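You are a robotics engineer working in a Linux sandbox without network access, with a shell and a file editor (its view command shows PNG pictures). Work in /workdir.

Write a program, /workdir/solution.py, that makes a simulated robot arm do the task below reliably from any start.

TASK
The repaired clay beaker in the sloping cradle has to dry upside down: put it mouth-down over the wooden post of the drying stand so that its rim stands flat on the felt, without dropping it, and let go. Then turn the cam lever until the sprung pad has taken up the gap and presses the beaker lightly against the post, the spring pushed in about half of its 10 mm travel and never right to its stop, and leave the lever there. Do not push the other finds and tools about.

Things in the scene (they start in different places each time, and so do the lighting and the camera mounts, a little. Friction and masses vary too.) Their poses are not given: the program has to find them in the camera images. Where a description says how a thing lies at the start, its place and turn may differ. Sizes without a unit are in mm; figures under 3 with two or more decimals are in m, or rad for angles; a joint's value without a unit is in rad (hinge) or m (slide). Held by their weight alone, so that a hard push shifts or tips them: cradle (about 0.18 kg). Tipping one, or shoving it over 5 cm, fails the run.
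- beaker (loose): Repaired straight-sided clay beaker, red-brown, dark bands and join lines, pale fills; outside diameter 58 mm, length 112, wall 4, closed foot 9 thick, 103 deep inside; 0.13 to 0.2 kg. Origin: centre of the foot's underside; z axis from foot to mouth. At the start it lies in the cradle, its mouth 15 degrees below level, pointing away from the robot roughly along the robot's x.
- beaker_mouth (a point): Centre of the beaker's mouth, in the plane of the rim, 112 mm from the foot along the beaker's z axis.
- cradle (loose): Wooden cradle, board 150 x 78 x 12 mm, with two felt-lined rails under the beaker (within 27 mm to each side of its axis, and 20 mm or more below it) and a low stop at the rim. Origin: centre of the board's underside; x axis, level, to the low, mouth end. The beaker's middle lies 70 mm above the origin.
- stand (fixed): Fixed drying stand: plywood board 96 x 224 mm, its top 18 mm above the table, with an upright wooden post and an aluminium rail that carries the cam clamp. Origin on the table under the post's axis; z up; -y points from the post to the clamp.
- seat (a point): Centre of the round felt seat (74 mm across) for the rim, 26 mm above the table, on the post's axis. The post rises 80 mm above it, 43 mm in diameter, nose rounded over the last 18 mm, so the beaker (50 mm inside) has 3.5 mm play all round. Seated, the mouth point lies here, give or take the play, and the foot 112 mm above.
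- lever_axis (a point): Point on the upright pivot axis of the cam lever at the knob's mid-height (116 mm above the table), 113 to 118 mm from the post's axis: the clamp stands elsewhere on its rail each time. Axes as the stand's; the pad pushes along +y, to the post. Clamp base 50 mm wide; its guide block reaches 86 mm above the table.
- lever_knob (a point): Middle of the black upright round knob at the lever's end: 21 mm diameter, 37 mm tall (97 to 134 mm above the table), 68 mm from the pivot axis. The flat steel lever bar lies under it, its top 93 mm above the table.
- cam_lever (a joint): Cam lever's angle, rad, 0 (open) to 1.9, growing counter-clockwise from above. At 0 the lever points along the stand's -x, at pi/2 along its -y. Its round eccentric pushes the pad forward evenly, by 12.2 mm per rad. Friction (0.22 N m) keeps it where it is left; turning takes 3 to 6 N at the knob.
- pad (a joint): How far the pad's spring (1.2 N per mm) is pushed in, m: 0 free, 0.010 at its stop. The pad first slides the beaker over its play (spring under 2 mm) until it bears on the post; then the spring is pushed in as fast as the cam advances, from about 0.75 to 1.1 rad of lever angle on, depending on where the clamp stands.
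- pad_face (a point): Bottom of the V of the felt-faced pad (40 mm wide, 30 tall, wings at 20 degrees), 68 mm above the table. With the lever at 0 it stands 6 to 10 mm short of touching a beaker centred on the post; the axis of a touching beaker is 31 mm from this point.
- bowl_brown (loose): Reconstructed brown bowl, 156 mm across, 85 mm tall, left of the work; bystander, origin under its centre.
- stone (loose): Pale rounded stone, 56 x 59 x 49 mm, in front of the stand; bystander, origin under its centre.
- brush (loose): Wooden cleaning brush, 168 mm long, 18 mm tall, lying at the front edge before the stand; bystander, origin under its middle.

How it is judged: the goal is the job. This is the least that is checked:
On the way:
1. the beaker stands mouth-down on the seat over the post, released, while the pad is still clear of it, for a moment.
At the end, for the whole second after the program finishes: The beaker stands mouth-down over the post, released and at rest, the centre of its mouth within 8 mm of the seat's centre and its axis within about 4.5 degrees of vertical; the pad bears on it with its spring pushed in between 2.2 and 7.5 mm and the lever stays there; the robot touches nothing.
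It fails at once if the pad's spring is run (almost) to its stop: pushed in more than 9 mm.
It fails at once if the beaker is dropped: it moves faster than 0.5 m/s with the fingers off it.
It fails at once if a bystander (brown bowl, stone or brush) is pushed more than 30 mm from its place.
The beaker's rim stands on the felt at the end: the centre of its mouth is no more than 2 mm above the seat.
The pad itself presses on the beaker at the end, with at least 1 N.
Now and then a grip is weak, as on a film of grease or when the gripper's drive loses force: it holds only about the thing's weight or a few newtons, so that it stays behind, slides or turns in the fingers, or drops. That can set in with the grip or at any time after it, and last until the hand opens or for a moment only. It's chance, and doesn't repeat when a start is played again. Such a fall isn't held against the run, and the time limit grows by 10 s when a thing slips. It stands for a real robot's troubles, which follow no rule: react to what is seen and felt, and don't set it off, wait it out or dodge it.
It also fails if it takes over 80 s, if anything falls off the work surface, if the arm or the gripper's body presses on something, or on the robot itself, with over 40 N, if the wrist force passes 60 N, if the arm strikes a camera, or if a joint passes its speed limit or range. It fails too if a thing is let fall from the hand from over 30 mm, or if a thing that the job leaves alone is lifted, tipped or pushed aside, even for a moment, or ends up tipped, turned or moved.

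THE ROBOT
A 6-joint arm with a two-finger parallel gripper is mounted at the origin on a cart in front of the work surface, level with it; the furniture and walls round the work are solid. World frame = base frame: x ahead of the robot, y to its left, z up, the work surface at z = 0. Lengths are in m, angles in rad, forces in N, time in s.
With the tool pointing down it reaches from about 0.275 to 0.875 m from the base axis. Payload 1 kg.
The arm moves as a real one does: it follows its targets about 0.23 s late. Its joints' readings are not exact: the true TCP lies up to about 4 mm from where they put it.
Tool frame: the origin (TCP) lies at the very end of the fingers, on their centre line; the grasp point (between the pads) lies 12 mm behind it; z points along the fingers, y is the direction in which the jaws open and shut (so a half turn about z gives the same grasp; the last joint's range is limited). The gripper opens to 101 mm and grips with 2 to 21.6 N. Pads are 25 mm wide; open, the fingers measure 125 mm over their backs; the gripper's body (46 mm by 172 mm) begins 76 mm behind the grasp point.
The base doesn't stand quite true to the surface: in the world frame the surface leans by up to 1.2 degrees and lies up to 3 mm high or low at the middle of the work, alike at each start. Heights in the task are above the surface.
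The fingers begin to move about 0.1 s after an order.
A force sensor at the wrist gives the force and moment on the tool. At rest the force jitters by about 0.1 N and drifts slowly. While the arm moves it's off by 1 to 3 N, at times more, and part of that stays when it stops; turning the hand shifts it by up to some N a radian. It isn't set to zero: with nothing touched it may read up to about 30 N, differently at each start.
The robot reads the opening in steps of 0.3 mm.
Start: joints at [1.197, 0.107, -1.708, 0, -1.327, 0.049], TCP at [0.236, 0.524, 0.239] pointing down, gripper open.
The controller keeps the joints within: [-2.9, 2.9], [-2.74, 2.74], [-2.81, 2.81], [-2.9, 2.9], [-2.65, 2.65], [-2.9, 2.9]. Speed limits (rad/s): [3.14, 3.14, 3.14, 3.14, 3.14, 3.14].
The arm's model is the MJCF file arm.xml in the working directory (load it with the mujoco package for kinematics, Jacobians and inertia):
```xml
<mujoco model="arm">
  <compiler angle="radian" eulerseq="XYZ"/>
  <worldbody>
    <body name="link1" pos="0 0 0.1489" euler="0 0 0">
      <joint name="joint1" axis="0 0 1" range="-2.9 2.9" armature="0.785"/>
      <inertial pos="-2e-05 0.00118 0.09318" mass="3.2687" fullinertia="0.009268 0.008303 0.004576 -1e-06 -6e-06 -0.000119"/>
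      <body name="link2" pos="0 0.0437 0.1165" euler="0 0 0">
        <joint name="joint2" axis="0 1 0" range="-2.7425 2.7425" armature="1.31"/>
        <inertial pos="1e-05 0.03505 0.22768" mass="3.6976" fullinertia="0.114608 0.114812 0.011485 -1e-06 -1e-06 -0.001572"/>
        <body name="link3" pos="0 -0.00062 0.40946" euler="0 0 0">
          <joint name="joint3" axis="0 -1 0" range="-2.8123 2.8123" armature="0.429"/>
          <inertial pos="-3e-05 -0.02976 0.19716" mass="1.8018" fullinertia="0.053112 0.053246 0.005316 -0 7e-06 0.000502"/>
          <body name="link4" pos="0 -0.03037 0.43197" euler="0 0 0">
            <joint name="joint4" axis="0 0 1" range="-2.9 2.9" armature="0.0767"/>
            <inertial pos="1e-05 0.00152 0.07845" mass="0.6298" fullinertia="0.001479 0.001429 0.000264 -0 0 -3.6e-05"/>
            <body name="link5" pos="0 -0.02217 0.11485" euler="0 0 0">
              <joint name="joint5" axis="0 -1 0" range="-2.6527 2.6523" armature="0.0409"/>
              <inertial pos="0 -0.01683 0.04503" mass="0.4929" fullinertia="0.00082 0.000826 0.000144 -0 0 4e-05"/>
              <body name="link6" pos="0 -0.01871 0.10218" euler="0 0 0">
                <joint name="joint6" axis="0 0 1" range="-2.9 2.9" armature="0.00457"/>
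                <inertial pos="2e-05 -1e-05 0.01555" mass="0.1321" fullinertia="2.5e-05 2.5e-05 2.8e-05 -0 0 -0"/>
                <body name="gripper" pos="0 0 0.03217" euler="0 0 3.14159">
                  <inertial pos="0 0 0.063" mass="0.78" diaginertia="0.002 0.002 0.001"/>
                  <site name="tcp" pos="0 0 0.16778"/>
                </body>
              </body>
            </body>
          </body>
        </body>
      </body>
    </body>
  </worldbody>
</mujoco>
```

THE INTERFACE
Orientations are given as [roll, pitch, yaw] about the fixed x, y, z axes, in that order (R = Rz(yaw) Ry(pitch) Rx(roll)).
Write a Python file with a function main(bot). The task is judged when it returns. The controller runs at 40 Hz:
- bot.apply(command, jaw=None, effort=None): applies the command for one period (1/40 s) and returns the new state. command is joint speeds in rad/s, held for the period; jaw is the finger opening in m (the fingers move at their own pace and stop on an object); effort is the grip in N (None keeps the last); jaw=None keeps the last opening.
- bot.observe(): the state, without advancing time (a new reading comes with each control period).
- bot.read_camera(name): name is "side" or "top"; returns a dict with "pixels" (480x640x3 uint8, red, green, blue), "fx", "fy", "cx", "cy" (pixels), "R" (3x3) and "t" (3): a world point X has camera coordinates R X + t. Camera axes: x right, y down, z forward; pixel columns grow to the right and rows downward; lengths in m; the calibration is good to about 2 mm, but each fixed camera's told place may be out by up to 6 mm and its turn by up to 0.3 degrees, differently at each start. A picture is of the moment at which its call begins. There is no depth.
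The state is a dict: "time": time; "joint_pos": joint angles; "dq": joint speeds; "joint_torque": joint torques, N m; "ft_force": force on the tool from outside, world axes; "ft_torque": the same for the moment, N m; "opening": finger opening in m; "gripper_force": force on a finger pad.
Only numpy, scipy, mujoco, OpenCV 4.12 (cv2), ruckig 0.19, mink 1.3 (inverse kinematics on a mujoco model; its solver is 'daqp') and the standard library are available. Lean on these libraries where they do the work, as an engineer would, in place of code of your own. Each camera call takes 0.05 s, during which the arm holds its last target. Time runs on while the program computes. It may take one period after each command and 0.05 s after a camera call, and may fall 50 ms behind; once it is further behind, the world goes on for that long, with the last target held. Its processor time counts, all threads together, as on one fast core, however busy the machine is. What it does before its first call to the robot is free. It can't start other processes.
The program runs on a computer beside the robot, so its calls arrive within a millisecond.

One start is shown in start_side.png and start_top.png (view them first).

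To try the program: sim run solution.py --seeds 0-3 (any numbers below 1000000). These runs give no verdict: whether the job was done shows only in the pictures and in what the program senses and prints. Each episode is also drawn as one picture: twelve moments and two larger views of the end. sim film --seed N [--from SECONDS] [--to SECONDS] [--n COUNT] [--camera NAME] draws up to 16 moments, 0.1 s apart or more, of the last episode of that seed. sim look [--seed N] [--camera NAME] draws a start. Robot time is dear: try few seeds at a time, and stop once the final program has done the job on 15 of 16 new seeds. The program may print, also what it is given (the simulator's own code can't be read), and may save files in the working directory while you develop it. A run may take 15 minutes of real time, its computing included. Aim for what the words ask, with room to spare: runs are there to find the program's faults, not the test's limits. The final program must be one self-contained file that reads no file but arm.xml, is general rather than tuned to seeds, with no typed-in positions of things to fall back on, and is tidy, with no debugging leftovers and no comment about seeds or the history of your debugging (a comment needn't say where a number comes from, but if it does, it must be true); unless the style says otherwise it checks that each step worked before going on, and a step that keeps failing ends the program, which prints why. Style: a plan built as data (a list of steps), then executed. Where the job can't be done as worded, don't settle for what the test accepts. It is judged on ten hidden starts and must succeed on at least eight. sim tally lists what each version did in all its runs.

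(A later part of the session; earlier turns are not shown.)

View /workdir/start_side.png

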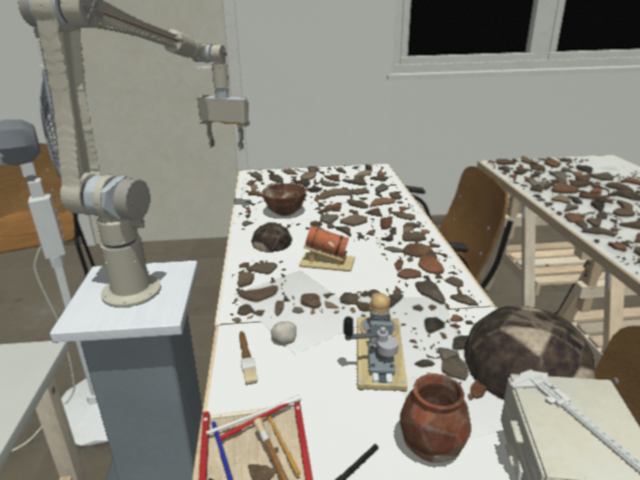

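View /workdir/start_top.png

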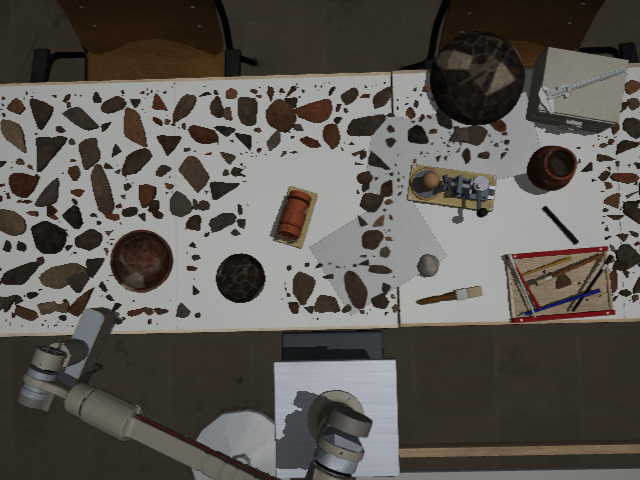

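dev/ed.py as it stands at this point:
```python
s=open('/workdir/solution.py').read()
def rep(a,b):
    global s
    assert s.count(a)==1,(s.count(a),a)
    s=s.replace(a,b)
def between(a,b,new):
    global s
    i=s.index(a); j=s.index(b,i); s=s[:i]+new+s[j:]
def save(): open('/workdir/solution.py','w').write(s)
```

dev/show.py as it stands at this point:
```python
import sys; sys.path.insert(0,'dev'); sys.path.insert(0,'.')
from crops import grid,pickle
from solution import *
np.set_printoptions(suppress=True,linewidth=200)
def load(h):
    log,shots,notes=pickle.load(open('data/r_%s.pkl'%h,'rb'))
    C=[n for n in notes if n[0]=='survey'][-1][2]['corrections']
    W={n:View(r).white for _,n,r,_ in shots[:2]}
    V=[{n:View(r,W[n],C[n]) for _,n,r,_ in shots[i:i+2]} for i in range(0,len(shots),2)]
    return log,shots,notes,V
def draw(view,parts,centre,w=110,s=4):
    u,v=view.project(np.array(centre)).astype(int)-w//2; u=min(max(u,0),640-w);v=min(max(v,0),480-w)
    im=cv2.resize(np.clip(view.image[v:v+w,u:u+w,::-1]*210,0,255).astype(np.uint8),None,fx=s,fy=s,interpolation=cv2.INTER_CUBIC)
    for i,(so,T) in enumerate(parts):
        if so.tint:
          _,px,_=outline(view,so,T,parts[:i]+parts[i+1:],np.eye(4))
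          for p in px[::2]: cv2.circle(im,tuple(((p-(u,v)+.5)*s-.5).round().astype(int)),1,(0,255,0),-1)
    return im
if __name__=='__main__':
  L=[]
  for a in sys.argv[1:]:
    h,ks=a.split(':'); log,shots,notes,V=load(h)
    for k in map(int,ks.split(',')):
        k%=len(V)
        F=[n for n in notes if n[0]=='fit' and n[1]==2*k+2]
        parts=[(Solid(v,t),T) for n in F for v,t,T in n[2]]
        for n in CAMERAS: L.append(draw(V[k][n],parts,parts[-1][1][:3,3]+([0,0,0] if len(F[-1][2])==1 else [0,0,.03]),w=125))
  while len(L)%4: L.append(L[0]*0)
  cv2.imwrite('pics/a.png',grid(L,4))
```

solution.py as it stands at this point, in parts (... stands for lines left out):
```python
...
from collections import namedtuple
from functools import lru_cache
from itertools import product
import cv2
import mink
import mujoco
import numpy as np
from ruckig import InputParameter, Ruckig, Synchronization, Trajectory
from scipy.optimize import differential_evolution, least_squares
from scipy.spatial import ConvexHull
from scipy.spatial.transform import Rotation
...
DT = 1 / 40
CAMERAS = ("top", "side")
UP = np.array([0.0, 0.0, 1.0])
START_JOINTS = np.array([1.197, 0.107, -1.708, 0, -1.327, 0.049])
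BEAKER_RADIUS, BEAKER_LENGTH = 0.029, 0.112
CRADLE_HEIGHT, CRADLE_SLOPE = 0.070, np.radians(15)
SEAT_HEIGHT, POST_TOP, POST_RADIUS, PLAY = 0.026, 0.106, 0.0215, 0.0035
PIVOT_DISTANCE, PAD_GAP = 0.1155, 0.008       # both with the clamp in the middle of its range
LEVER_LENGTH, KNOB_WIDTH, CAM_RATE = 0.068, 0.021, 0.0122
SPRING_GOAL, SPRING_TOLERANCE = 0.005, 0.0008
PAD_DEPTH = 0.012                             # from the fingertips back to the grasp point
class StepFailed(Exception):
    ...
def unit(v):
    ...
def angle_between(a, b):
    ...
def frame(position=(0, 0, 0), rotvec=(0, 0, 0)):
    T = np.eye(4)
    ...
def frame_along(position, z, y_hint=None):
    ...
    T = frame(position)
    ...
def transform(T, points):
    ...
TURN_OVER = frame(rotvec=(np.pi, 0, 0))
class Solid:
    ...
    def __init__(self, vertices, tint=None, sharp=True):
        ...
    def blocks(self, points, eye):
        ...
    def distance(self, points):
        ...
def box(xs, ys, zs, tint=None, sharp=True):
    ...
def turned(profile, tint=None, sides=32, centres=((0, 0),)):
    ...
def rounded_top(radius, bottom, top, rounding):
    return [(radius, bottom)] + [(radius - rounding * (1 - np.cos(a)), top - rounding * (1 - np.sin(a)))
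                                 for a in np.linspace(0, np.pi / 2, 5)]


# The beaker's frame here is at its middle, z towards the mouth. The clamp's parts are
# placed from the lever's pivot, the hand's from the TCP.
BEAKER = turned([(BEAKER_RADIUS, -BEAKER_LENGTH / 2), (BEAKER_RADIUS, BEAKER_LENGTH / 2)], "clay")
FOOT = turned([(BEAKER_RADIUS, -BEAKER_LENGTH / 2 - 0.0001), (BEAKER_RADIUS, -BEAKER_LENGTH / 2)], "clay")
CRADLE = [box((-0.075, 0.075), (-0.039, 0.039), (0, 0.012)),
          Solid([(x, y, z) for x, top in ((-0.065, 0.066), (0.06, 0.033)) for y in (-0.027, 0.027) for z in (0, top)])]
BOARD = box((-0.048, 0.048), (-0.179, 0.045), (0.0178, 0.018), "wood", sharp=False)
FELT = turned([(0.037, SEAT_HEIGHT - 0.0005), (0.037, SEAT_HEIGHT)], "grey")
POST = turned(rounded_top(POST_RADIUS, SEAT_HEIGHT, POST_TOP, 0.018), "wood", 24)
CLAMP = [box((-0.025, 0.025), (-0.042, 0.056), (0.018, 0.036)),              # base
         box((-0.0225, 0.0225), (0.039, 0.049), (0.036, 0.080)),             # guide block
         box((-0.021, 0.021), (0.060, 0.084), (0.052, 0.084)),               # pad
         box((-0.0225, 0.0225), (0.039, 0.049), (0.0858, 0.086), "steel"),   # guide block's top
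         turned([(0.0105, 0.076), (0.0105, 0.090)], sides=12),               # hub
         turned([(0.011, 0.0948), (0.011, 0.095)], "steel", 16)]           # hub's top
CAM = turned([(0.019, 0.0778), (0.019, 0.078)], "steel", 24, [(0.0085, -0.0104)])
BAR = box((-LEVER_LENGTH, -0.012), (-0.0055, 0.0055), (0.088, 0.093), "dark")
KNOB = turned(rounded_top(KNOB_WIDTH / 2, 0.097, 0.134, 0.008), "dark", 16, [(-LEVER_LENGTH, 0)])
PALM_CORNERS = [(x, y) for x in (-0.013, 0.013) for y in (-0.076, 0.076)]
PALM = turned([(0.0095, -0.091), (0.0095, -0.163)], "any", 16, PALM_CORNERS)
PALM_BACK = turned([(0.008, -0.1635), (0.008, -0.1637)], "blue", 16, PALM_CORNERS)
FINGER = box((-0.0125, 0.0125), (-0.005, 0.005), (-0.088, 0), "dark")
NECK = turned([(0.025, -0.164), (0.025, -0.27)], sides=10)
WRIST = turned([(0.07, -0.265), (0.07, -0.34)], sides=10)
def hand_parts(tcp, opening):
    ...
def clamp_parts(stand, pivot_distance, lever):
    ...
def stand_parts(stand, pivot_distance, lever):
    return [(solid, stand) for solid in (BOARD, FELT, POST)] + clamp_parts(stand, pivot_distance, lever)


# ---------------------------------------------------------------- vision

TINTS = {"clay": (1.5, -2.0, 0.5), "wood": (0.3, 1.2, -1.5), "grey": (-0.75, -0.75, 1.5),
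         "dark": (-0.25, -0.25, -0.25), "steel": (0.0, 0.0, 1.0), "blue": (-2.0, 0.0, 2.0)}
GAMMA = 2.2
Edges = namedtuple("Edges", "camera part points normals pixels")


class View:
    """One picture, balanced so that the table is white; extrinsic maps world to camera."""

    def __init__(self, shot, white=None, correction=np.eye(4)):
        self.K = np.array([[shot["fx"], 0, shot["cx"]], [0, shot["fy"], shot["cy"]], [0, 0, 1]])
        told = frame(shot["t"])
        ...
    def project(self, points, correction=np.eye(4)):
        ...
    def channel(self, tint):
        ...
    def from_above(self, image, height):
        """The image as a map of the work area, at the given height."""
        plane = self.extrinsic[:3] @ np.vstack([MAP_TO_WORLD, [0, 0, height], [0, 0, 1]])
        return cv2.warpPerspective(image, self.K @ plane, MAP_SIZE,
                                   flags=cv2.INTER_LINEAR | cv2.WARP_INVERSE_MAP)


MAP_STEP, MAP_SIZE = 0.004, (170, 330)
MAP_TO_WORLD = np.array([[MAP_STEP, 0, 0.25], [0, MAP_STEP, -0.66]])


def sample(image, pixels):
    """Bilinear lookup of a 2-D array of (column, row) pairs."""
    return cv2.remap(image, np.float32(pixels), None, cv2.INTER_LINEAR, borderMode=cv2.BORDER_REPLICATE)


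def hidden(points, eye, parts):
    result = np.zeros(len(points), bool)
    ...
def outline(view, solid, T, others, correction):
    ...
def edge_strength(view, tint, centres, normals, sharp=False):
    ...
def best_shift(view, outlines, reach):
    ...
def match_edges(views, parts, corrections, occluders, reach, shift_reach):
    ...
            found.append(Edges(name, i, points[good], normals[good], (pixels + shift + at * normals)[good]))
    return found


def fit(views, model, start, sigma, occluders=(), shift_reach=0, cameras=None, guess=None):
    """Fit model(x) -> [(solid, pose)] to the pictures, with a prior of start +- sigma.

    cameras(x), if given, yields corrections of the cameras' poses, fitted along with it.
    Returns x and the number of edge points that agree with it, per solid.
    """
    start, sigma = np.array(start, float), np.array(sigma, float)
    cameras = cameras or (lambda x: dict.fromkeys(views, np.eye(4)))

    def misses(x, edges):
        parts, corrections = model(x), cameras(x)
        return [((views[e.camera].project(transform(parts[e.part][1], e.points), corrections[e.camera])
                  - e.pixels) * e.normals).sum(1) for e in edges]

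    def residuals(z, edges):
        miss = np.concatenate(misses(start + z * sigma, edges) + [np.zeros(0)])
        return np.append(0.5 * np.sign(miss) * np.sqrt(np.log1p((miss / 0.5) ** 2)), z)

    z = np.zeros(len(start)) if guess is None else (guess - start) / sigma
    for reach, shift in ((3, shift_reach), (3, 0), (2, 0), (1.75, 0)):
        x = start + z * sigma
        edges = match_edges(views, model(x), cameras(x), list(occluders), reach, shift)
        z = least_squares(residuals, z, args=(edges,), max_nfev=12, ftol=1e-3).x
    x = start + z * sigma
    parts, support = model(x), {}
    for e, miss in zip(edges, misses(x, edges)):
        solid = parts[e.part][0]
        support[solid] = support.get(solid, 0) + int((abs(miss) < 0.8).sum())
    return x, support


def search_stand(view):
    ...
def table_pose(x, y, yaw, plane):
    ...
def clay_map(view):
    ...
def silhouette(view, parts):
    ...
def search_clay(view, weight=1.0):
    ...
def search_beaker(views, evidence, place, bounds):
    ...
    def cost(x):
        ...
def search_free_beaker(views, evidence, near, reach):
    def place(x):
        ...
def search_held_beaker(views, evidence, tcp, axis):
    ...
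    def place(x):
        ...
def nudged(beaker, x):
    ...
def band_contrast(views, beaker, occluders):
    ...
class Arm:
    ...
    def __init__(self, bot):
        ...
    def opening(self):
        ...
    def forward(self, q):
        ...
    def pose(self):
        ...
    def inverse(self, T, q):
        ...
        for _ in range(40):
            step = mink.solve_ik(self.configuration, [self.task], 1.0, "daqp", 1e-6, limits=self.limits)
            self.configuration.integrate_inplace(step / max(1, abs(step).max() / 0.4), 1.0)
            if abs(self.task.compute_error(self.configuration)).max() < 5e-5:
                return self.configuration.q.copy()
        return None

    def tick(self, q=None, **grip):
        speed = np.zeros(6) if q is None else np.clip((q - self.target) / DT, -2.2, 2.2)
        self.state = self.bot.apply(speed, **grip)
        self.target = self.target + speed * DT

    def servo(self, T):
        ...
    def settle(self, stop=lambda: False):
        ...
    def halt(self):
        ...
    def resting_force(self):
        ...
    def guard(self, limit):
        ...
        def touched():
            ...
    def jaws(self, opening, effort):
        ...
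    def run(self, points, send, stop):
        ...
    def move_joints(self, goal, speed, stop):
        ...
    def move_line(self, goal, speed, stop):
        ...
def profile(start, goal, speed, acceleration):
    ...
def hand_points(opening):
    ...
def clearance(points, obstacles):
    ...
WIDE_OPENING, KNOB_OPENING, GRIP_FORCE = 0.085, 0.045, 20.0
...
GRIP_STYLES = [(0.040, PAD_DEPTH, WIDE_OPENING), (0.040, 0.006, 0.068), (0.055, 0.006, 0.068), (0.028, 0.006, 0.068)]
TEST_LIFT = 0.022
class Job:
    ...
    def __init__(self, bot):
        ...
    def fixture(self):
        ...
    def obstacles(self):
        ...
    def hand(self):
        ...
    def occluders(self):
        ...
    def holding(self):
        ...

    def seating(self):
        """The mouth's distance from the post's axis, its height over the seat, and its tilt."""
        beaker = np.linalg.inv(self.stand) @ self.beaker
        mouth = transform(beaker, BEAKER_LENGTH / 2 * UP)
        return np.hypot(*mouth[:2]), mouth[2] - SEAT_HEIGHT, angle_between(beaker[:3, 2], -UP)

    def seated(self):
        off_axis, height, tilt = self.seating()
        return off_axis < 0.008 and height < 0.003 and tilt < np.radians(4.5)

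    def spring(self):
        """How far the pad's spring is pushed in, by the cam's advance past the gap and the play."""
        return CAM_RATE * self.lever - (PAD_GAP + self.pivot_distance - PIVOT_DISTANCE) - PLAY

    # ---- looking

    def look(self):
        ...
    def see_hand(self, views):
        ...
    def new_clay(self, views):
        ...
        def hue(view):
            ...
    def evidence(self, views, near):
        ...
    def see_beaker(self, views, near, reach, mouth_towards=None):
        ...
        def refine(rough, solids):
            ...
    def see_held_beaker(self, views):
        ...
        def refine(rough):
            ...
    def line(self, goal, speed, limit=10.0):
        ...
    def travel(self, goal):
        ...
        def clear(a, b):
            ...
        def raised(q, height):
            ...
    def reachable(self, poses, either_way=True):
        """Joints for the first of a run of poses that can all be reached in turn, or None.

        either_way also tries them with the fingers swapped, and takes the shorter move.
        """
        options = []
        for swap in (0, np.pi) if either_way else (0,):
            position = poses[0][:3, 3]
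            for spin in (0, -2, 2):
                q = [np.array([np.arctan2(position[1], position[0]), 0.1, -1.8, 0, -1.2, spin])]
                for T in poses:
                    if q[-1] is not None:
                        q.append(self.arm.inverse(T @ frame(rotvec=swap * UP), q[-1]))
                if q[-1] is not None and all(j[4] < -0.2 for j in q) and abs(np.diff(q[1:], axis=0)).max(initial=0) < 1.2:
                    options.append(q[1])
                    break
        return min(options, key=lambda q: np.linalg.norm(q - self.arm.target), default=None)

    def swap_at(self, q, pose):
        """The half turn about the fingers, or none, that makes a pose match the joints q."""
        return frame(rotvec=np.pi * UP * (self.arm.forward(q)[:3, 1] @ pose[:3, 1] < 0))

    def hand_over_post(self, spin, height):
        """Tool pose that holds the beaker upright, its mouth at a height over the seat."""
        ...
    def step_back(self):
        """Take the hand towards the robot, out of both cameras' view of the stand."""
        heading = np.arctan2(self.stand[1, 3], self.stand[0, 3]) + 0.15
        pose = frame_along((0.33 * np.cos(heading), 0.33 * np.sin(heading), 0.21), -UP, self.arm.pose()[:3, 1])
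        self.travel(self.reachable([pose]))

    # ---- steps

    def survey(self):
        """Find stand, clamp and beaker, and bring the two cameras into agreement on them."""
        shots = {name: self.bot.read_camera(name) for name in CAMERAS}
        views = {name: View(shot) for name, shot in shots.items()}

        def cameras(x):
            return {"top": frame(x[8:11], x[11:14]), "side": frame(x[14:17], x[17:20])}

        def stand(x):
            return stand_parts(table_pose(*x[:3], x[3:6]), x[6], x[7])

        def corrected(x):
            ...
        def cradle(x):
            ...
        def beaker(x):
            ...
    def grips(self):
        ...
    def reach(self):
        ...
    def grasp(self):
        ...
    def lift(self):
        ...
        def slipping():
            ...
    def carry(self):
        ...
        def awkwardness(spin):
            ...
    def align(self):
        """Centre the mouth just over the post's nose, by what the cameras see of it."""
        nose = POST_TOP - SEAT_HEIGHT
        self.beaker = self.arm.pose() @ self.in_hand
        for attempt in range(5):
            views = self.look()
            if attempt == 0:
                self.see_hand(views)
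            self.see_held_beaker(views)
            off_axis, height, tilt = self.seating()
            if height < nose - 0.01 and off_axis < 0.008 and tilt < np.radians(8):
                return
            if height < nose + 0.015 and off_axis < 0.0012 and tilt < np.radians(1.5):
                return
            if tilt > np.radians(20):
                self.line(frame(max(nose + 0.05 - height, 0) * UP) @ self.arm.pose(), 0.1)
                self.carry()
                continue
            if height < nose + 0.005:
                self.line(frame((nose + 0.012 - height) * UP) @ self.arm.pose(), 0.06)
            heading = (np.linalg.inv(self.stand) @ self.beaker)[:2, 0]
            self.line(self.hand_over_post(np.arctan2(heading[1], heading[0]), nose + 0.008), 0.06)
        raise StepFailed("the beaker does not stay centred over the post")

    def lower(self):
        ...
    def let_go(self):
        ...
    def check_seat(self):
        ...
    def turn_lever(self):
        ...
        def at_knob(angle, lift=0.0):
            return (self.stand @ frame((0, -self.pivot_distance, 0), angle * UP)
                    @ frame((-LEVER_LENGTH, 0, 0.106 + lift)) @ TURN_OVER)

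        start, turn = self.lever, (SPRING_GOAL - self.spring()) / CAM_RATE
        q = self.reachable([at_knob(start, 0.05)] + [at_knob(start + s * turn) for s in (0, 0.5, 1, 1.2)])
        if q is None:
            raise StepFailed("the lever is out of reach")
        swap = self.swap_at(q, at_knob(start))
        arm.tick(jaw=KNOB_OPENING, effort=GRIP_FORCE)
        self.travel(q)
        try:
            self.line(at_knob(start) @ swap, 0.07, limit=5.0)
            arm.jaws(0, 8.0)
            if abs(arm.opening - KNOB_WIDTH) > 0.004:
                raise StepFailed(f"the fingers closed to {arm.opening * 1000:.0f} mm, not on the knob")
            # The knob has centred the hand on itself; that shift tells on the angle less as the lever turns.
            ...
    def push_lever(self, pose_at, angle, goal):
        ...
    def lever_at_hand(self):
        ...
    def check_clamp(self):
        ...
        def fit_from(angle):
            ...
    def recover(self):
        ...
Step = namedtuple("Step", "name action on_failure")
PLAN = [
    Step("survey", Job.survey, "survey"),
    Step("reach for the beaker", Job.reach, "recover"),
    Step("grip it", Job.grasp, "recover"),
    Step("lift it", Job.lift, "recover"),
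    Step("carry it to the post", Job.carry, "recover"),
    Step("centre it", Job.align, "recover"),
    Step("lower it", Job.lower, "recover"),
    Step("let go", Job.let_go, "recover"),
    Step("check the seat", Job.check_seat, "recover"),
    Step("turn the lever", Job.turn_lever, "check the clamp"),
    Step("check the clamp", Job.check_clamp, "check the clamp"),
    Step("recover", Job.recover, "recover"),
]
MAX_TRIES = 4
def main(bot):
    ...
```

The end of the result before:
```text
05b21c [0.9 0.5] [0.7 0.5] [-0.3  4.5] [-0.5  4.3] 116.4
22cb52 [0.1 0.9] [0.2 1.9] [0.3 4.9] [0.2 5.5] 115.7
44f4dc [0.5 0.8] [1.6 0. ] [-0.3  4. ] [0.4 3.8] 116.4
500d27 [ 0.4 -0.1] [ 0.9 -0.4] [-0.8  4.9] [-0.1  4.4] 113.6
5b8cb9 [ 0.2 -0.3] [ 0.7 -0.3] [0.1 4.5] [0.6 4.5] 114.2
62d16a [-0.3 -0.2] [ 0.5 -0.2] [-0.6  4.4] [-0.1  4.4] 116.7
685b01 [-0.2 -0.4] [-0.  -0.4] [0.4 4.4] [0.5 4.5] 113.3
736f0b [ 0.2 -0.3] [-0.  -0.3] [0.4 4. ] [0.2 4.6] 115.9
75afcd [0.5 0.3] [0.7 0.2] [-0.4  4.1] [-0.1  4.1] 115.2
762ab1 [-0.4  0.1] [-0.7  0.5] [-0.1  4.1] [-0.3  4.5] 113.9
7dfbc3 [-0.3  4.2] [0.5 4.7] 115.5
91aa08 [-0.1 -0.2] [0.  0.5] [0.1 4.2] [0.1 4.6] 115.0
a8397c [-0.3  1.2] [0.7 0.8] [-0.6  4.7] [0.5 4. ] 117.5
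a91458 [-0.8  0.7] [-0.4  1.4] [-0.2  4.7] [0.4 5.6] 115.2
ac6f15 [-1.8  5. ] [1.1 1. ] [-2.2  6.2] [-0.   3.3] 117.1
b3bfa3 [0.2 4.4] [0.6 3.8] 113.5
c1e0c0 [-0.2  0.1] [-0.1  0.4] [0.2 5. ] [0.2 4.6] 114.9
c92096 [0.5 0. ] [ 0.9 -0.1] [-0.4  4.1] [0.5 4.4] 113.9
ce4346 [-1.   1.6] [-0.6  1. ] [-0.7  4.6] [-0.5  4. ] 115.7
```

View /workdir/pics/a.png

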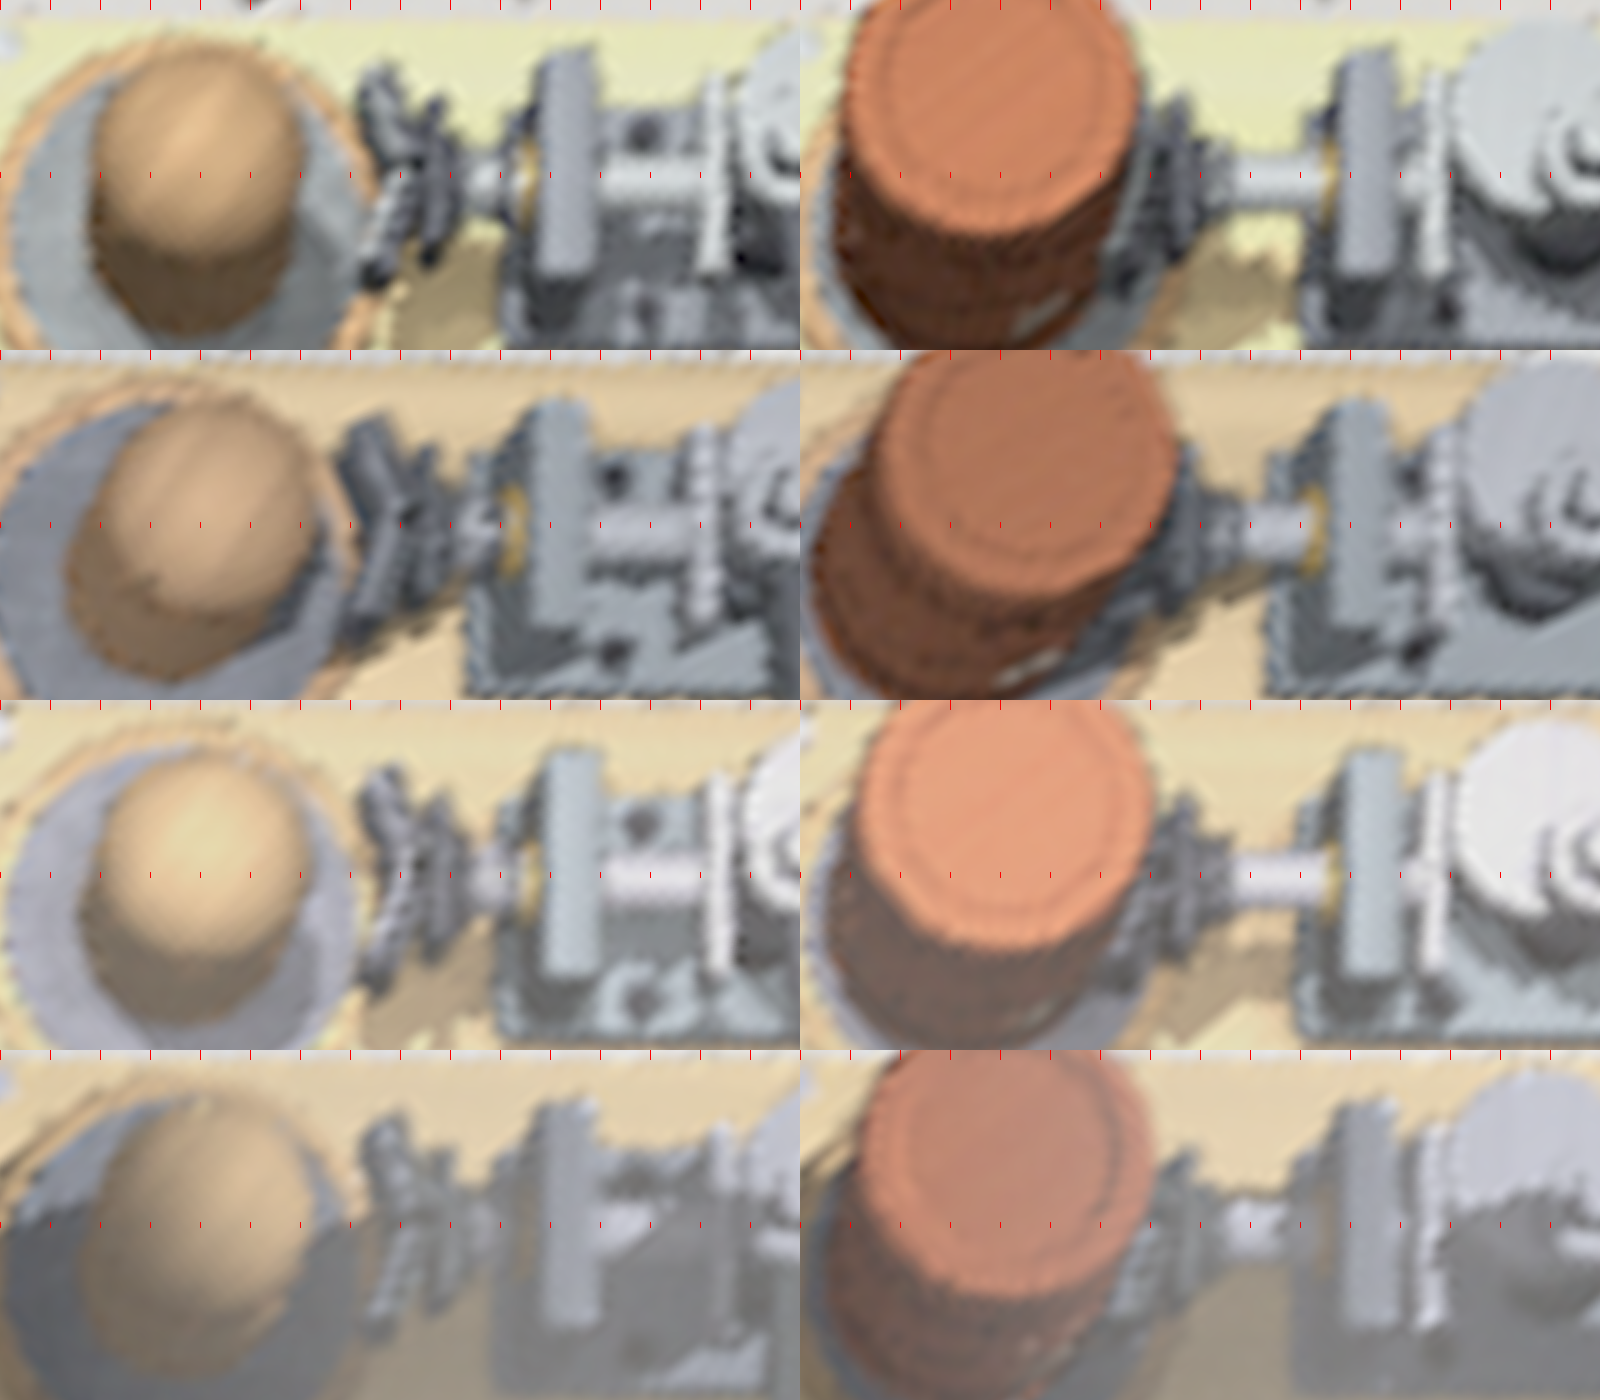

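```bash
cd /workdir/dev; python - <<'E'
from ed import *
between('''            if height < nose - 0.01 and''','''        raise StepFailed("the beaker does not stay''','''            on_post = height < nose - 0.01 and off_axis < 0.008
            if on_post and (tilt < np.radians(2.5) or attempt > 1):
                return
            if height < nose + 0.015 and off_axis < 0.0012 and tilt < np.radians(1.5):
                return
            if tilt > np.radians(20):
                self.line(frame(max(nose + 0.05 - height, 0) * UP) @ self.arm.pose(), 0.1)
                self.carry()
                continue
            if not on_post and height < nose + 0.005:
                self.line(frame((nose + 0.012 - height) * UP) @ self.arm.pose(), 0.06)
            heading = (np.linalg.inv(self.stand) @ self.beaker)[:2, 0]
            spin = np.arctan2(heading[1], heading[0])
            self.line(self.hand_over_post(spin, max(height, 0.005) if on_post else nose + 0.008), 0.06)
''')
rep('''    def seated(self):
        off_axis, height, tilt = self.seating()
        return off_axis < 0.008 and height < 0.003 and tilt < np.radians(4.5)
''','''    def seated(self):
        """A released beaker that is round the post and this low can only be standing flat."""
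        off_axis, height, tilt = self.seating()
        return off_axis < 0.010 and height < 0.003 and tilt < np.radians(6)
''')
rep('''        self.travel(self.reachable([pose]))
''','''        q = self.reachable([pose])
        self.travel(START_JOINTS if q is None else q)
''')
between('        options = []\n        for swap','    def swap_at','''        heading, options = np.arctan2(poses[0][1, 3], poses[0][0, 3]), []
        for swap in (0, np.pi) if either_way else (0,):
            for spin in (0, -2, 2):
                run = self.arm.inverse_run([T @ frame(rotvec=swap * UP) for T in poses],
                                           np.array([heading, 0.1, -1.8, 0, -1.2, spin]))
                if run:
                    options.append(run[0])
                    break
        return min(options, key=lambda q: np.linalg.norm(q - self.arm.target), default=None)

''')
rep('''    def tick(self''','''    def inverse_run(self, poses, q):
        """Joints for poses in turn, with no jump between them and the wrist bent; else None."""
        run = []
        for T in poses:
            q = self.inverse(T, q)
            if q is None or q[4] > -0.2 or (run and abs(q - run[-1]).max() > 1.2):
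                return None
            run.append(q)
        return run

    def tick(self''')
rep('''

MAP_STEP, MAP_SIZE = 0.004, (170, 330)
MAP_TO_WORLD = np.array([[MAP_STEP, 0, 0.25], [0, MAP_STEP, -0.66]])
''','')
rep('GAMMA = 2.2\n','''GAMMA = 2.2
MAP_STEP, MAP_SIZE = 0.004, (170, 330)        # the map of the work area, which covers the arm's reach
MAP_TO_WORLD = np.array([[MAP_STEP, 0, 0.25], [0, MAP_STEP, -0.66]])
''')
rep('"steel", 16)]           # hub','"steel", 16)]             # hub')
rep('''        def cameras(x):
            return {"top"''','''        # x: the stand's x, y and yaw (0-2), the table's plane (3-5), the pivot's distance (6), the
        # lever's angle (7), each camera's shift and turn (8-19), the cradle's x, y and yaw (20-22).
        def cameras(x):
            return {"top"''')
rep("# The knob has centred the hand on itself; that shift tells on the angle less as the lever turns.","# The knob has centred the hand on itself, which shows the hand's error along the arc here.")
rep("    cameras(x), if given, yields corrections of the cameras' poses, fitted along with it.\n","    cameras(x), if given, yields corrections of the cameras' poses, fitted along with it.\n    shift_reach first lets the whole model jump by that many pixels; guess is where to begin.\n")
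save()
E
cd ..; awk 'length>120' solution.py; sed -n 325,420p solution.py; sim run solution.py --seeds 1000-1007
```

```text
            best = (score, [*(centre - turn @ middle), yaw])
    if best[0] < 0.5:
        raise StepFailed("the stand is not in sight")
    return best[1]


def table_pose(x, y, yaw, plane):
    """A frame on the table; plane is its height at the middle of the work, and its two slopes."""
    height = plane[0] + plane[1] * (x - 0.55) + plane[2] * y
    return frame((x, y, height), (plane[2], -plane[1], 0)) @ frame(rotvec=yaw * UP)


def clay_map(view):
    """1 where the picture has the beaker's hue, lit or shaded, and 0 elsewhere."""
    red, green, blue = cv2.split(cv2.GaussianBlur(view.image, (0, 0), 0.7))
    hue, depth = (red - green) / (abs(red - blue) + 0.002), (red - green) / (red + green + blue + 0.15)
    return np.clip((hue - 0.54) / 0.1, 0, 1) * np.clip((depth - 0.035) / 0.03, 0, 1)


def silhouette(view, parts):
    mask = np.zeros(view.image.shape[:2], np.uint8)
    for solid, T in parts:
        corners = view.project(transform(T, solid.vertices)).round().astype(np.int32)
        cv2.fillConvexPoly(mask, cv2.convexHull(corners), 1)
    return mask > 0


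def search_clay(view, weight=1.0):
    """Rough place of the largest beaker-coloured patch in the view from above."""
    tinted = np.float32(np.minimum(view.channel("clay"), view.channel("wood")) * clay_map(view) * weight)
    column, row = cv2.minMaxLoc(cv2.GaussianBlur(view.from_above(tinted, 0.06), (0, 0), 0.018 / MAP_STEP))[3]
    return np.append(MAP_TO_WORLD @ (column, row, 1), 0.06)


def search_beaker(views, evidence, place, bounds):
    """Rough pose of the beaker: the cylinder whose outline holds most evidence, and its score.

    place(x) turns columns of parameters, within bounds, into rows of middles and of axes.
    """
    along, across = np.mgrid[-0.92:0.93:13j, -0.86:0.87:7j].reshape(2, -1)

    def cost(x):
        (middle, axis), total = place(x), 0
        for name, view in views.items():
            sight = unit(middle - view.eye)
            end_on = abs((axis * sight).sum(1, keepdims=True))
            sideways = unit(np.cross(sight, axis))
            half = (BEAKER_LENGTH / 2 * np.sqrt(1 - end_on ** 2)
                    + BEAKER_RADIUS * end_on * np.sqrt(1 - across ** 2))
            points = (middle[:, None] + (along * half)[..., None] * np.cross(sideways, sight)[:, None]
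                      + BEAKER_RADIUS * across[:, None] * sideways[:, None])
            total = total - (sample(evidence[name], view.project(points)) * half).mean(1)
        return total / (BEAKER_LENGTH / 2) / len(views)

    best = differential_evolution(cost, bounds, popsize=24, maxiter=70, tol=0.004, rng=0, polish=False,
                                  vectorized=True, updating="deferred")
    middle, axis = place(best.x[:, None])
    return frame_along(middle[0], axis[0]), -best.fun


def search_free_beaker(views, evidence, near, reach):
    def place(x):
        return x[:3].T, np.column_stack([np.cos(x[3]) * np.cos(x[4]), np.sin(x[3]) * np.cos(x[4]), np.sin(x[4])])
    return search_beaker(views, evidence, place, [(c - reach, c + reach) for c in near] + [(-3.6, 3.6), (-1.57, 0.3)])


def search_held_beaker(views, evidence, tcp, axis):
    """Between flat pads the beaker can only slide in their plane and turn about the jaws' line."""
    def place(x):
        axes = np.column_stack([np.sin(x[0]), 0 * x[0], np.cos(x[0])])
        middles = x[1][:, None] * axes + x[2][:, None] * np.cross((0, 1, 0), axes) - PAD_DEPTH * UP
        return transform(tcp, middles), axes @ tcp[:3, :3].T
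    slant = np.arctan2(axis @ tcp[:3, 0], axis @ tcp[:3, 2])
    rough, _ = search_beaker(views, evidence, place, [(slant - 1.55, slant + 1.55), (-0.06, 0.07), (-0.02, 0.02)])
    return rough


def nudged(beaker, x):
    """The beaker's pose shifted by x[:3] and tilted by x[3:5], in its own axes."""
    return beaker @ frame(x[:3], (x[3], x[4], 0))


def band_contrast(views, beaker, occluders):
    """How clearly the broad dark band near the mouth shows at the +z end of this pose."""
    turn, z = np.meshgrid(np.linspace(0, 2 * np.pi, 36, endpoint=False), np.arange(0.030, 0.051, 0.001))
    outward = np.dstack([np.cos(turn), np.sin(turn), 0 * z]) @ beaker[:3, :3].T
    points = beaker[:3, 3] + BEAKER_RADIUS * outward + z[..., None] * beaker[:3, 2]
    profiles = []
    for view in views.values():
        facing = (outward[0] * unit(view.eye - points[0])).sum(1) > 0.55
        clear = ~hidden(points[len(z) // 2], view.eye, occluders)
        red = sample(np.ascontiguousarray(view.image[..., 0]), view.project(points))[:, facing & clear]
        profiles.append(red / red.max(0, initial=1e-6))
    profiles = np.hstack(profiles)
    return 1 - np.median(profiles, axis=1)[6:-6].min() if profiles.size else 0

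seed 1000: ran (36.06 s, 1.28 s of it while the program computed)
  peaks (forces smoothed over 0.04 s; joint_speed as a share of its limit): {'wrist_N': 6.77, 'joint_speed': 0.44}
  printed:
    Done: lever at 1.41 rad, spring pushed in about 5.0 mm.
seed 1001: ran (34.88 s, 1.25 s of it while the program computed)
  peaks (forces smoothed over 0.04 s; joint_speed as a share of its limit): {'wrist_N': 8.02, 'joint_speed': 0.45}
  printed:
    Done: lever at 1.24 rad, spring pushed in about 5.2 mm.
seed 1002: ran (37.2 s, 1.27 s of it while the program computed)
  peaks (forces smoothed over 0.04 s; joint_speed as a share of its limit): {'wrist_N': 6.67, 'joint_speed': 0.45}
  printed:
    Done: lever at 1.40 rad, spring pushed in about 5.1 mm.
seed 1003: ran (33.95 s, 1.23 s of it while the program computed)
  peaks (forces smoothed over 0.04 s; joint_speed as a share of its limit): {'wrist_N': 6.51, 'joint_speed': 0.45}
  printed:
    Done: lever at 1.26 rad, spring pushed in about 5.2 mm.
seed 1004: ran (35.88 s, 1.27 s of it while the program computed)
  peaks (forces smoothed over 0.04 s; joint_speed as a share of its limit): {'wrist_N': 6.69, 'joint_speed': 0.45}
  printed:
    Done: lever at 1.47 rad, spring pushed in about 5.0 mm.
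seed 1005: ran (36.08 s, 1.27 s of it while the program computed)
  peaks (forces smoothed over 0.04 s; joint_speed as a share of its limit): {'wrist_N': 6.69, 'joint_speed': 0.45}
  printed:
    Done: lever at 1.31 rad, spring pushed in about 5.5 mm.
seed 1006: ran (35.58 s, 1.27 s of it while the program computed)
  peaks (forces smoothed over 0.04 s; joint_speed as a share of its limit): {'wrist_N': 7.06, 'joint_speed': 0.45}
  printed:
    Done: lever at 1.47 rad, spring pushed in about 5.1 mm.
seed 1007: ran (35.81 s, 1.33 s of it while the program computed)
  peaks (forces smoothed over 0.04 s; joint_speed as a share of its limit): {'wrist_N': 7.45, 'joint_speed': 0.45}
  printed:
    Done: lever at 1.26 rad, spring pushed in about 5.4 mm.
seed 1000 drawn, picture: /workdir/pics/film_75_1000.png
seed 1001 drawn, picture: /workdir/pics/film_75_1001.png
seed 1002 drawn, picture: /workdir/pics/film_75_1002.png
seed 1003 drawn, picture: /workdir/pics/film_75_1003.png
seed 1004 drawn, picture: /workdir/pics/film_75_1004.png
seed 1005 drawn, picture: /workdir/pics/film_75_1005.png
seed 1006 drawn, picture: /workdir/pics/film_75_1006.png
seed 1007 drawn, picture: /workdir/pics/film_75_1007.png
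8 run
```

```bash
cd /workdir; sim run solution.py --seeds 1008-1015 | grep -v drawn; python - <<'E'
import cv2,glob,numpy as np
F=[sorted(glob.glob('/workdir/pics/film_*_%d.png'%s))[-1] for s in range(1000,1016)]
L=[]
for f in F:
    im=cv2.imread(f); L.append(np.hstack([im[790:990,220:520],im[870:1070,800:1020]]))
cv2.imwrite('/workdir/pics/a.png',np.vstack([np.hstack(L[i:i+4]) for i in range(0,16,4)]))
E
sim tally | tail -30
```

View /workdir/pics/a.png

```text
seed 1008: ran (36.73 s, 1.3 s of it while the program computed)
  peaks (forces smoothed over 0.04 s; joint_speed as a share of its limit): {'wrist_N': 7.02, 'joint_speed': 0.45}
  printed:
    Done: lever at 1.40 rad, spring pushed in about 5.2 mm.
seed 1009: ran (36.7 s, 1.32 s of it while the program computed)
  peaks (forces smoothed over 0.04 s; joint_speed as a share of its limit): {'wrist_N': 7.15, 'joint_speed': 0.45}
  printed:
    Done: lever at 1.30 rad, spring pushed in about 5.2 mm.
seed 1010: ran (34.62 s, 1.24 s of it while the program computed)
  peaks (forces smoothed over 0.04 s; joint_speed as a share of its limit): {'wrist_N': 6.41, 'joint_speed': 0.44}
  printed:
    Done: lever at 1.44 rad, spring pushed in about 4.9 mm.
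seed 1011: ran (35.98 s, 1.38 s of it while the program computed)
  peaks (forces smoothed over 0.04 s; joint_speed as a share of its limit): {'wrist_N': 7.97, 'joint_speed': 0.45}
  printed:
    Done: lever at 1.34 rad, spring pushed in about 5.2 mm.
seed 1012: ran (34.91 s, 1.23 s of it while the program computed)
  peaks (forces smoothed over 0.04 s; joint_speed as a share of its limit): {'wrist_N': 6.79, 'joint_speed': 0.45}
  printed:
    Done: lever at 1.38 rad, spring pushed in about 5.2 mm.
seed 1013: ran (34.33 s, 1.25 s of it while the program computed)
  peaks (forces smoothed over 0.04 s; joint_speed as a share of its limit): {'wrist_N': 8.2, 'joint_speed': 0.45}
  printed:
    Done: lever at 1.17 rad, spring pushed in about 5.0 mm.
seed 1014: ran (33.79 s, 1.22 s of it while the program computed)
  peaks (forces smoothed over 0.04 s; joint_speed as a share of its limit): {'wrist_N': 7.24, 'joint_speed': 0.45}
  printed:
    Done: lever at 1.39 rad, spring pushed in about 4.9 mm.
seed 1015: ran (34.62 s, 1.32 s of it while the program computed)
  peaks (forces smoothed over 0.04 s; joint_speed as a share of its limit): {'wrist_N': 8.44, 'joint_speed': 0.44}
  printed:
    Done: lever at 1.20 rad, spring pushed in about 5.0 mm.
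8 run
versions 1-9: 27 runs
version 10, dev/logged.py: 1 runs, on seeds 23; peak wrist force 3 N, highest fall 74 mm, largest shift of a thing to be left alone 5 mm
version 11, dev/logged.py: 1 runs, on seeds 24; peak wrist force 6 N, highest fall 146 mm, largest shift of a thing to be left alone 3 mm
version 12, dev/logged.py: 1 runs, on seeds 26; peak wrist force 7 N, highest fall 70 mm, largest shift of a thing to be left alone 1 mm
version 13, dev/logged.py: 1 runs, on seeds 27; peak wrist force 7 N, highest fall 68 mm, largest shift of a thing to be left alone 4 mm
version 14, dev/logged.py: 1 runs, on seeds 23; peak wrist force 8 N, highest fall 74 mm, largest shift of a thing to be left alone 4 mm
version 15, dev/logged.py: 1 runs, on seeds 28; peak wrist force 7 N, highest fall 3 mm, largest shift of a thing to be left alone 1 mm
version 16, dev/logged.py: 1 runs, on seeds 29; peak wrist force 8 N, highest fall 0 mm, largest shift of a thing to be left alone 1 mm
version 17, dev/logged.py: 1 runs, on seeds 2; peak wrist force 7 N, highest fall 0 mm, largest shift of a thing to be left alone 1 mm
version 18, dev/logged.py: 1 runs, on seeds 4; peak wrist force 7 N, highest fall 12 mm, largest shift of a thing to be left alone 1 mm
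version 19, dev/logged.py: 1 runs, on seeds 4; peak wrist force 10 N, highest fall 11 mm, largest shift of a thing to be left alone 1 mm
version 20, dev/logged.py: 30 runs, on seeds 100-129; peak wrist force 0 N, highest fall 0 mm, largest shift of a thing to be left alone 0 mm
version 21, solution.py as it stands: 16 runs, on seeds 1000-1015; peak wrist force 8 N, highest fall 0 mm, largest shift of a thing to be left alone 5 mm
```

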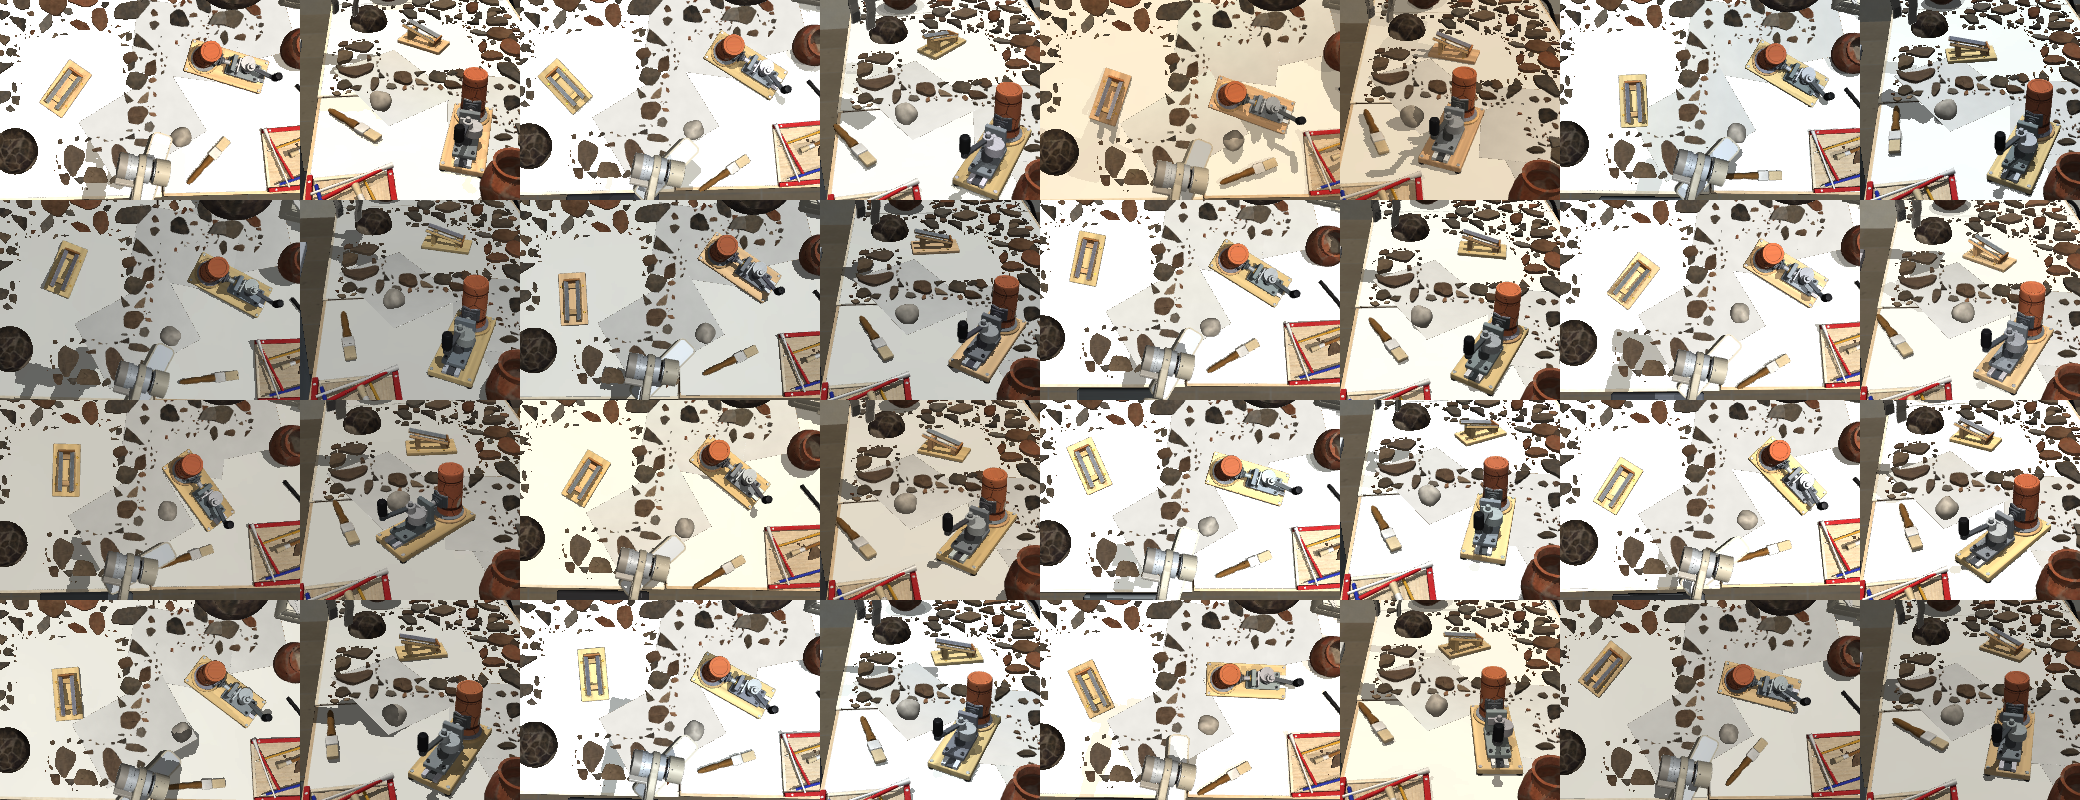

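```bash
cd /workdir; sim tally --help | head; python - <<'E'
import sys,glob; sys.path.insert(0,'dev')
from show import *
L=[]
for f in sorted(glob.glob('data/r_*.pkl')):
    h=f[-10:-4]; log,shots,notes,V=load(h)
    if shots[-1][0]!='check the clamp': continue
    C=notes[[n[0] for n in notes].index('survey')][2]['cradle']; out=[]
    TOP=box((-.075,.075),(-.039,.039),(.0118,.012),'wood',False)
    occ=[(CRADLE[1],C),(BEAKER,C@frame(.07*UP,(0,np.pi/2+.26,0)))]
    for v in (V[0],V[-1]):
        x,s=fit(v,lambda x:[(TOP,C@frame((x[0],x[1],0),x[2]*UP))],[0,0,0],[.005,.005,.05],occ,shift_reach=3); out.append(x)
    print(h,((out[1]-out[0])*[1e3,1e3,57.3]).round(1))
    d=abs(V[0]['top'].image-V[-1]['top'].image).sum(2)[130:340,80:560]; L.append(np.clip(d*250,0,255).astype(np.uint8))
cv2.imwrite('pics/a.png',grid(L[:16],4))
E
```

View /workdir/pics/a.png

```text
usage: sim tally [-h] [program]

positional arguments:
  program

options:
  -h, --help  show this help message and exit
05b21c [-0.  -0.4  0.1]
22cb52 [-0.4 -0.6  0.1]
44f4dc [-0.5 -1.3 -0. ]
500d27 [-1.  -2.1 -0.3]
5b8cb9 [-0.5 -0.8  0. ]
62d16a [-0.  0. -0.]
685b01 [-0.4 -0.8  0.1]
736f0b [-0.6 -2.   0. ]
75afcd [-0.7 -3.4 -0.2]
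762ab1 [-0.8 -2.3 -0.2]
7dfbc3 [-0.6 -1.   0.3]
91aa08 [-1.1  1.3 -0.5]
a8397c [-1.4 -3.2 -0.1]
a91458 [-0.3 -0.7  0.1]
ac6f15 [ 0.3 -2.1  0.5]
b3bfa3 [-0.8 -0.7 -0.1]
c1e0c0 [-0.8 -1.4 -0.2]
c92096 [-1.5 -2.8 -0.1]
ce4346 [-0.6 -0.7 -0.1]
```

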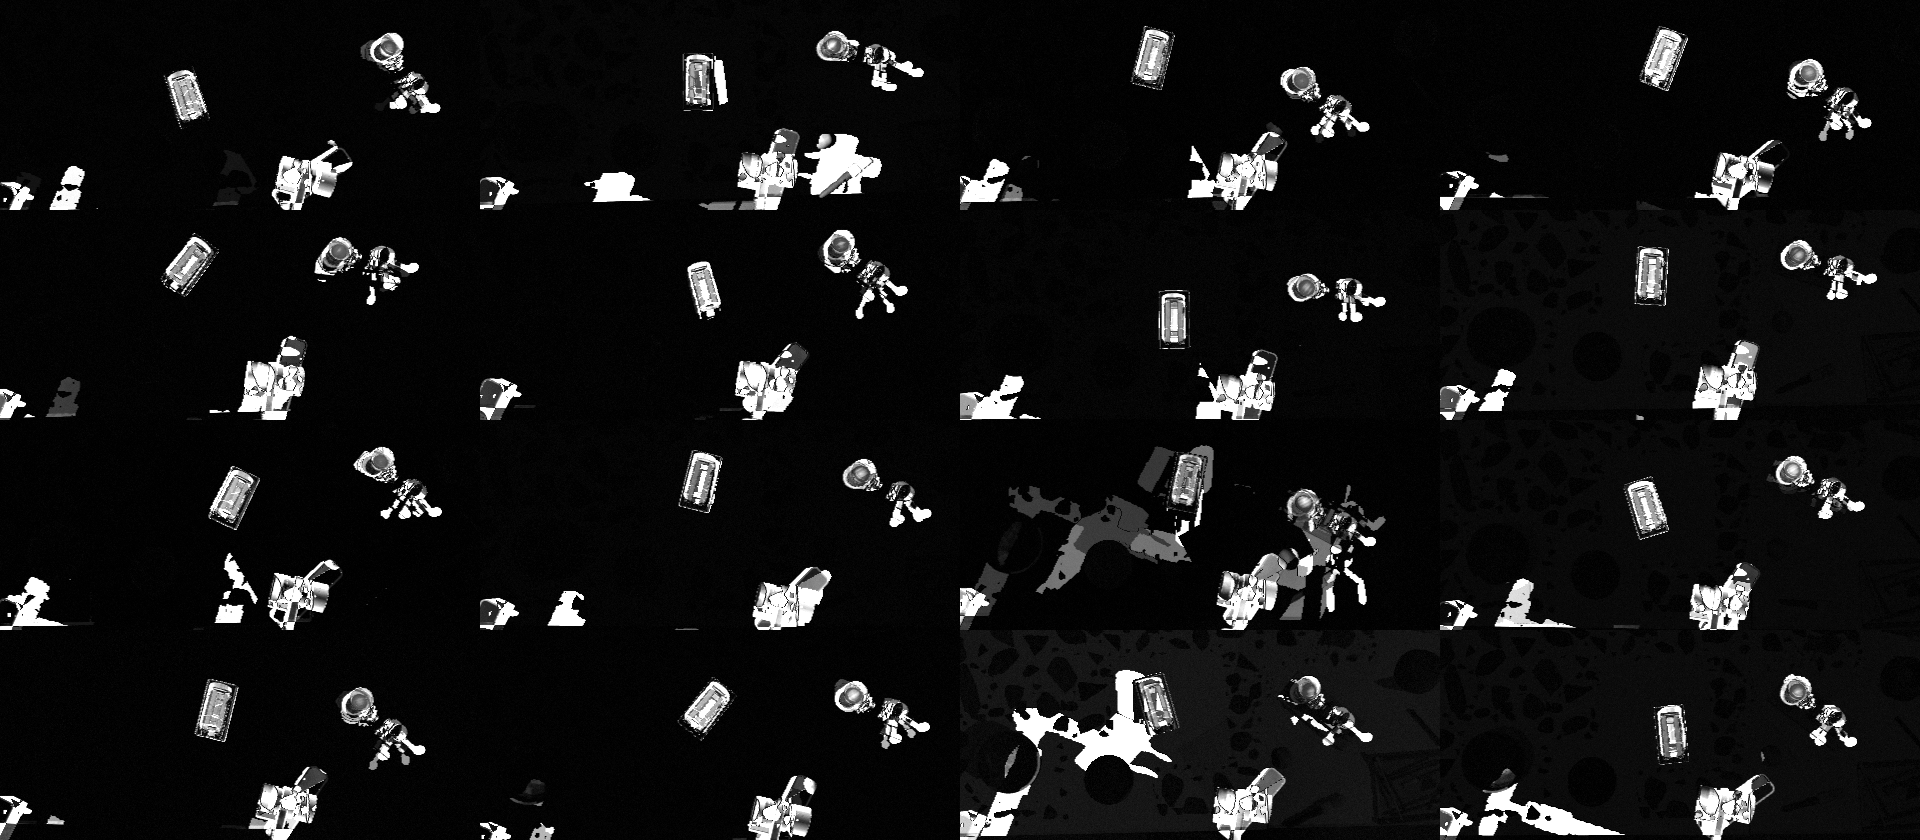

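```bash
cd /workdir; sed -i "s/# the map of the work area, which covers the arm's reach/# the map of the table in front of the robot/" solution.py; rm -rf data __pycache__ dev/__pycache__; grep -n -i -E 'seed|debug|pickle|open\(' solution.py; sim run solution.py --seeds 1016; sim tally | tail -2
```

```text
seed 1016: ran (35.7 s, 1.25 s of it while the program computed)
  peaks (forces smoothed over 0.04 s; joint_speed as a share of its limit): {'wrist_N': 6.73, 'joint_speed': 0.45}
  printed:
    Done: lever at 1.26 rad, spring pushed in about 5.3 mm.
seed 1016 drawn, picture: /workdir/pics/film_84_1016.png
1 run
version 21, solution.py: 16 runs, on seeds 1000-1015; peak wrist force 8 N, highest fall 0 mm, largest shift of a thing to be left alone 5 mm
version 22, solution.py as it stands: 1 runs, on seeds 1016; peak wrist force 7 N, highest fall 0 mm, largest shift of a thing to be left alone 1 mm
```

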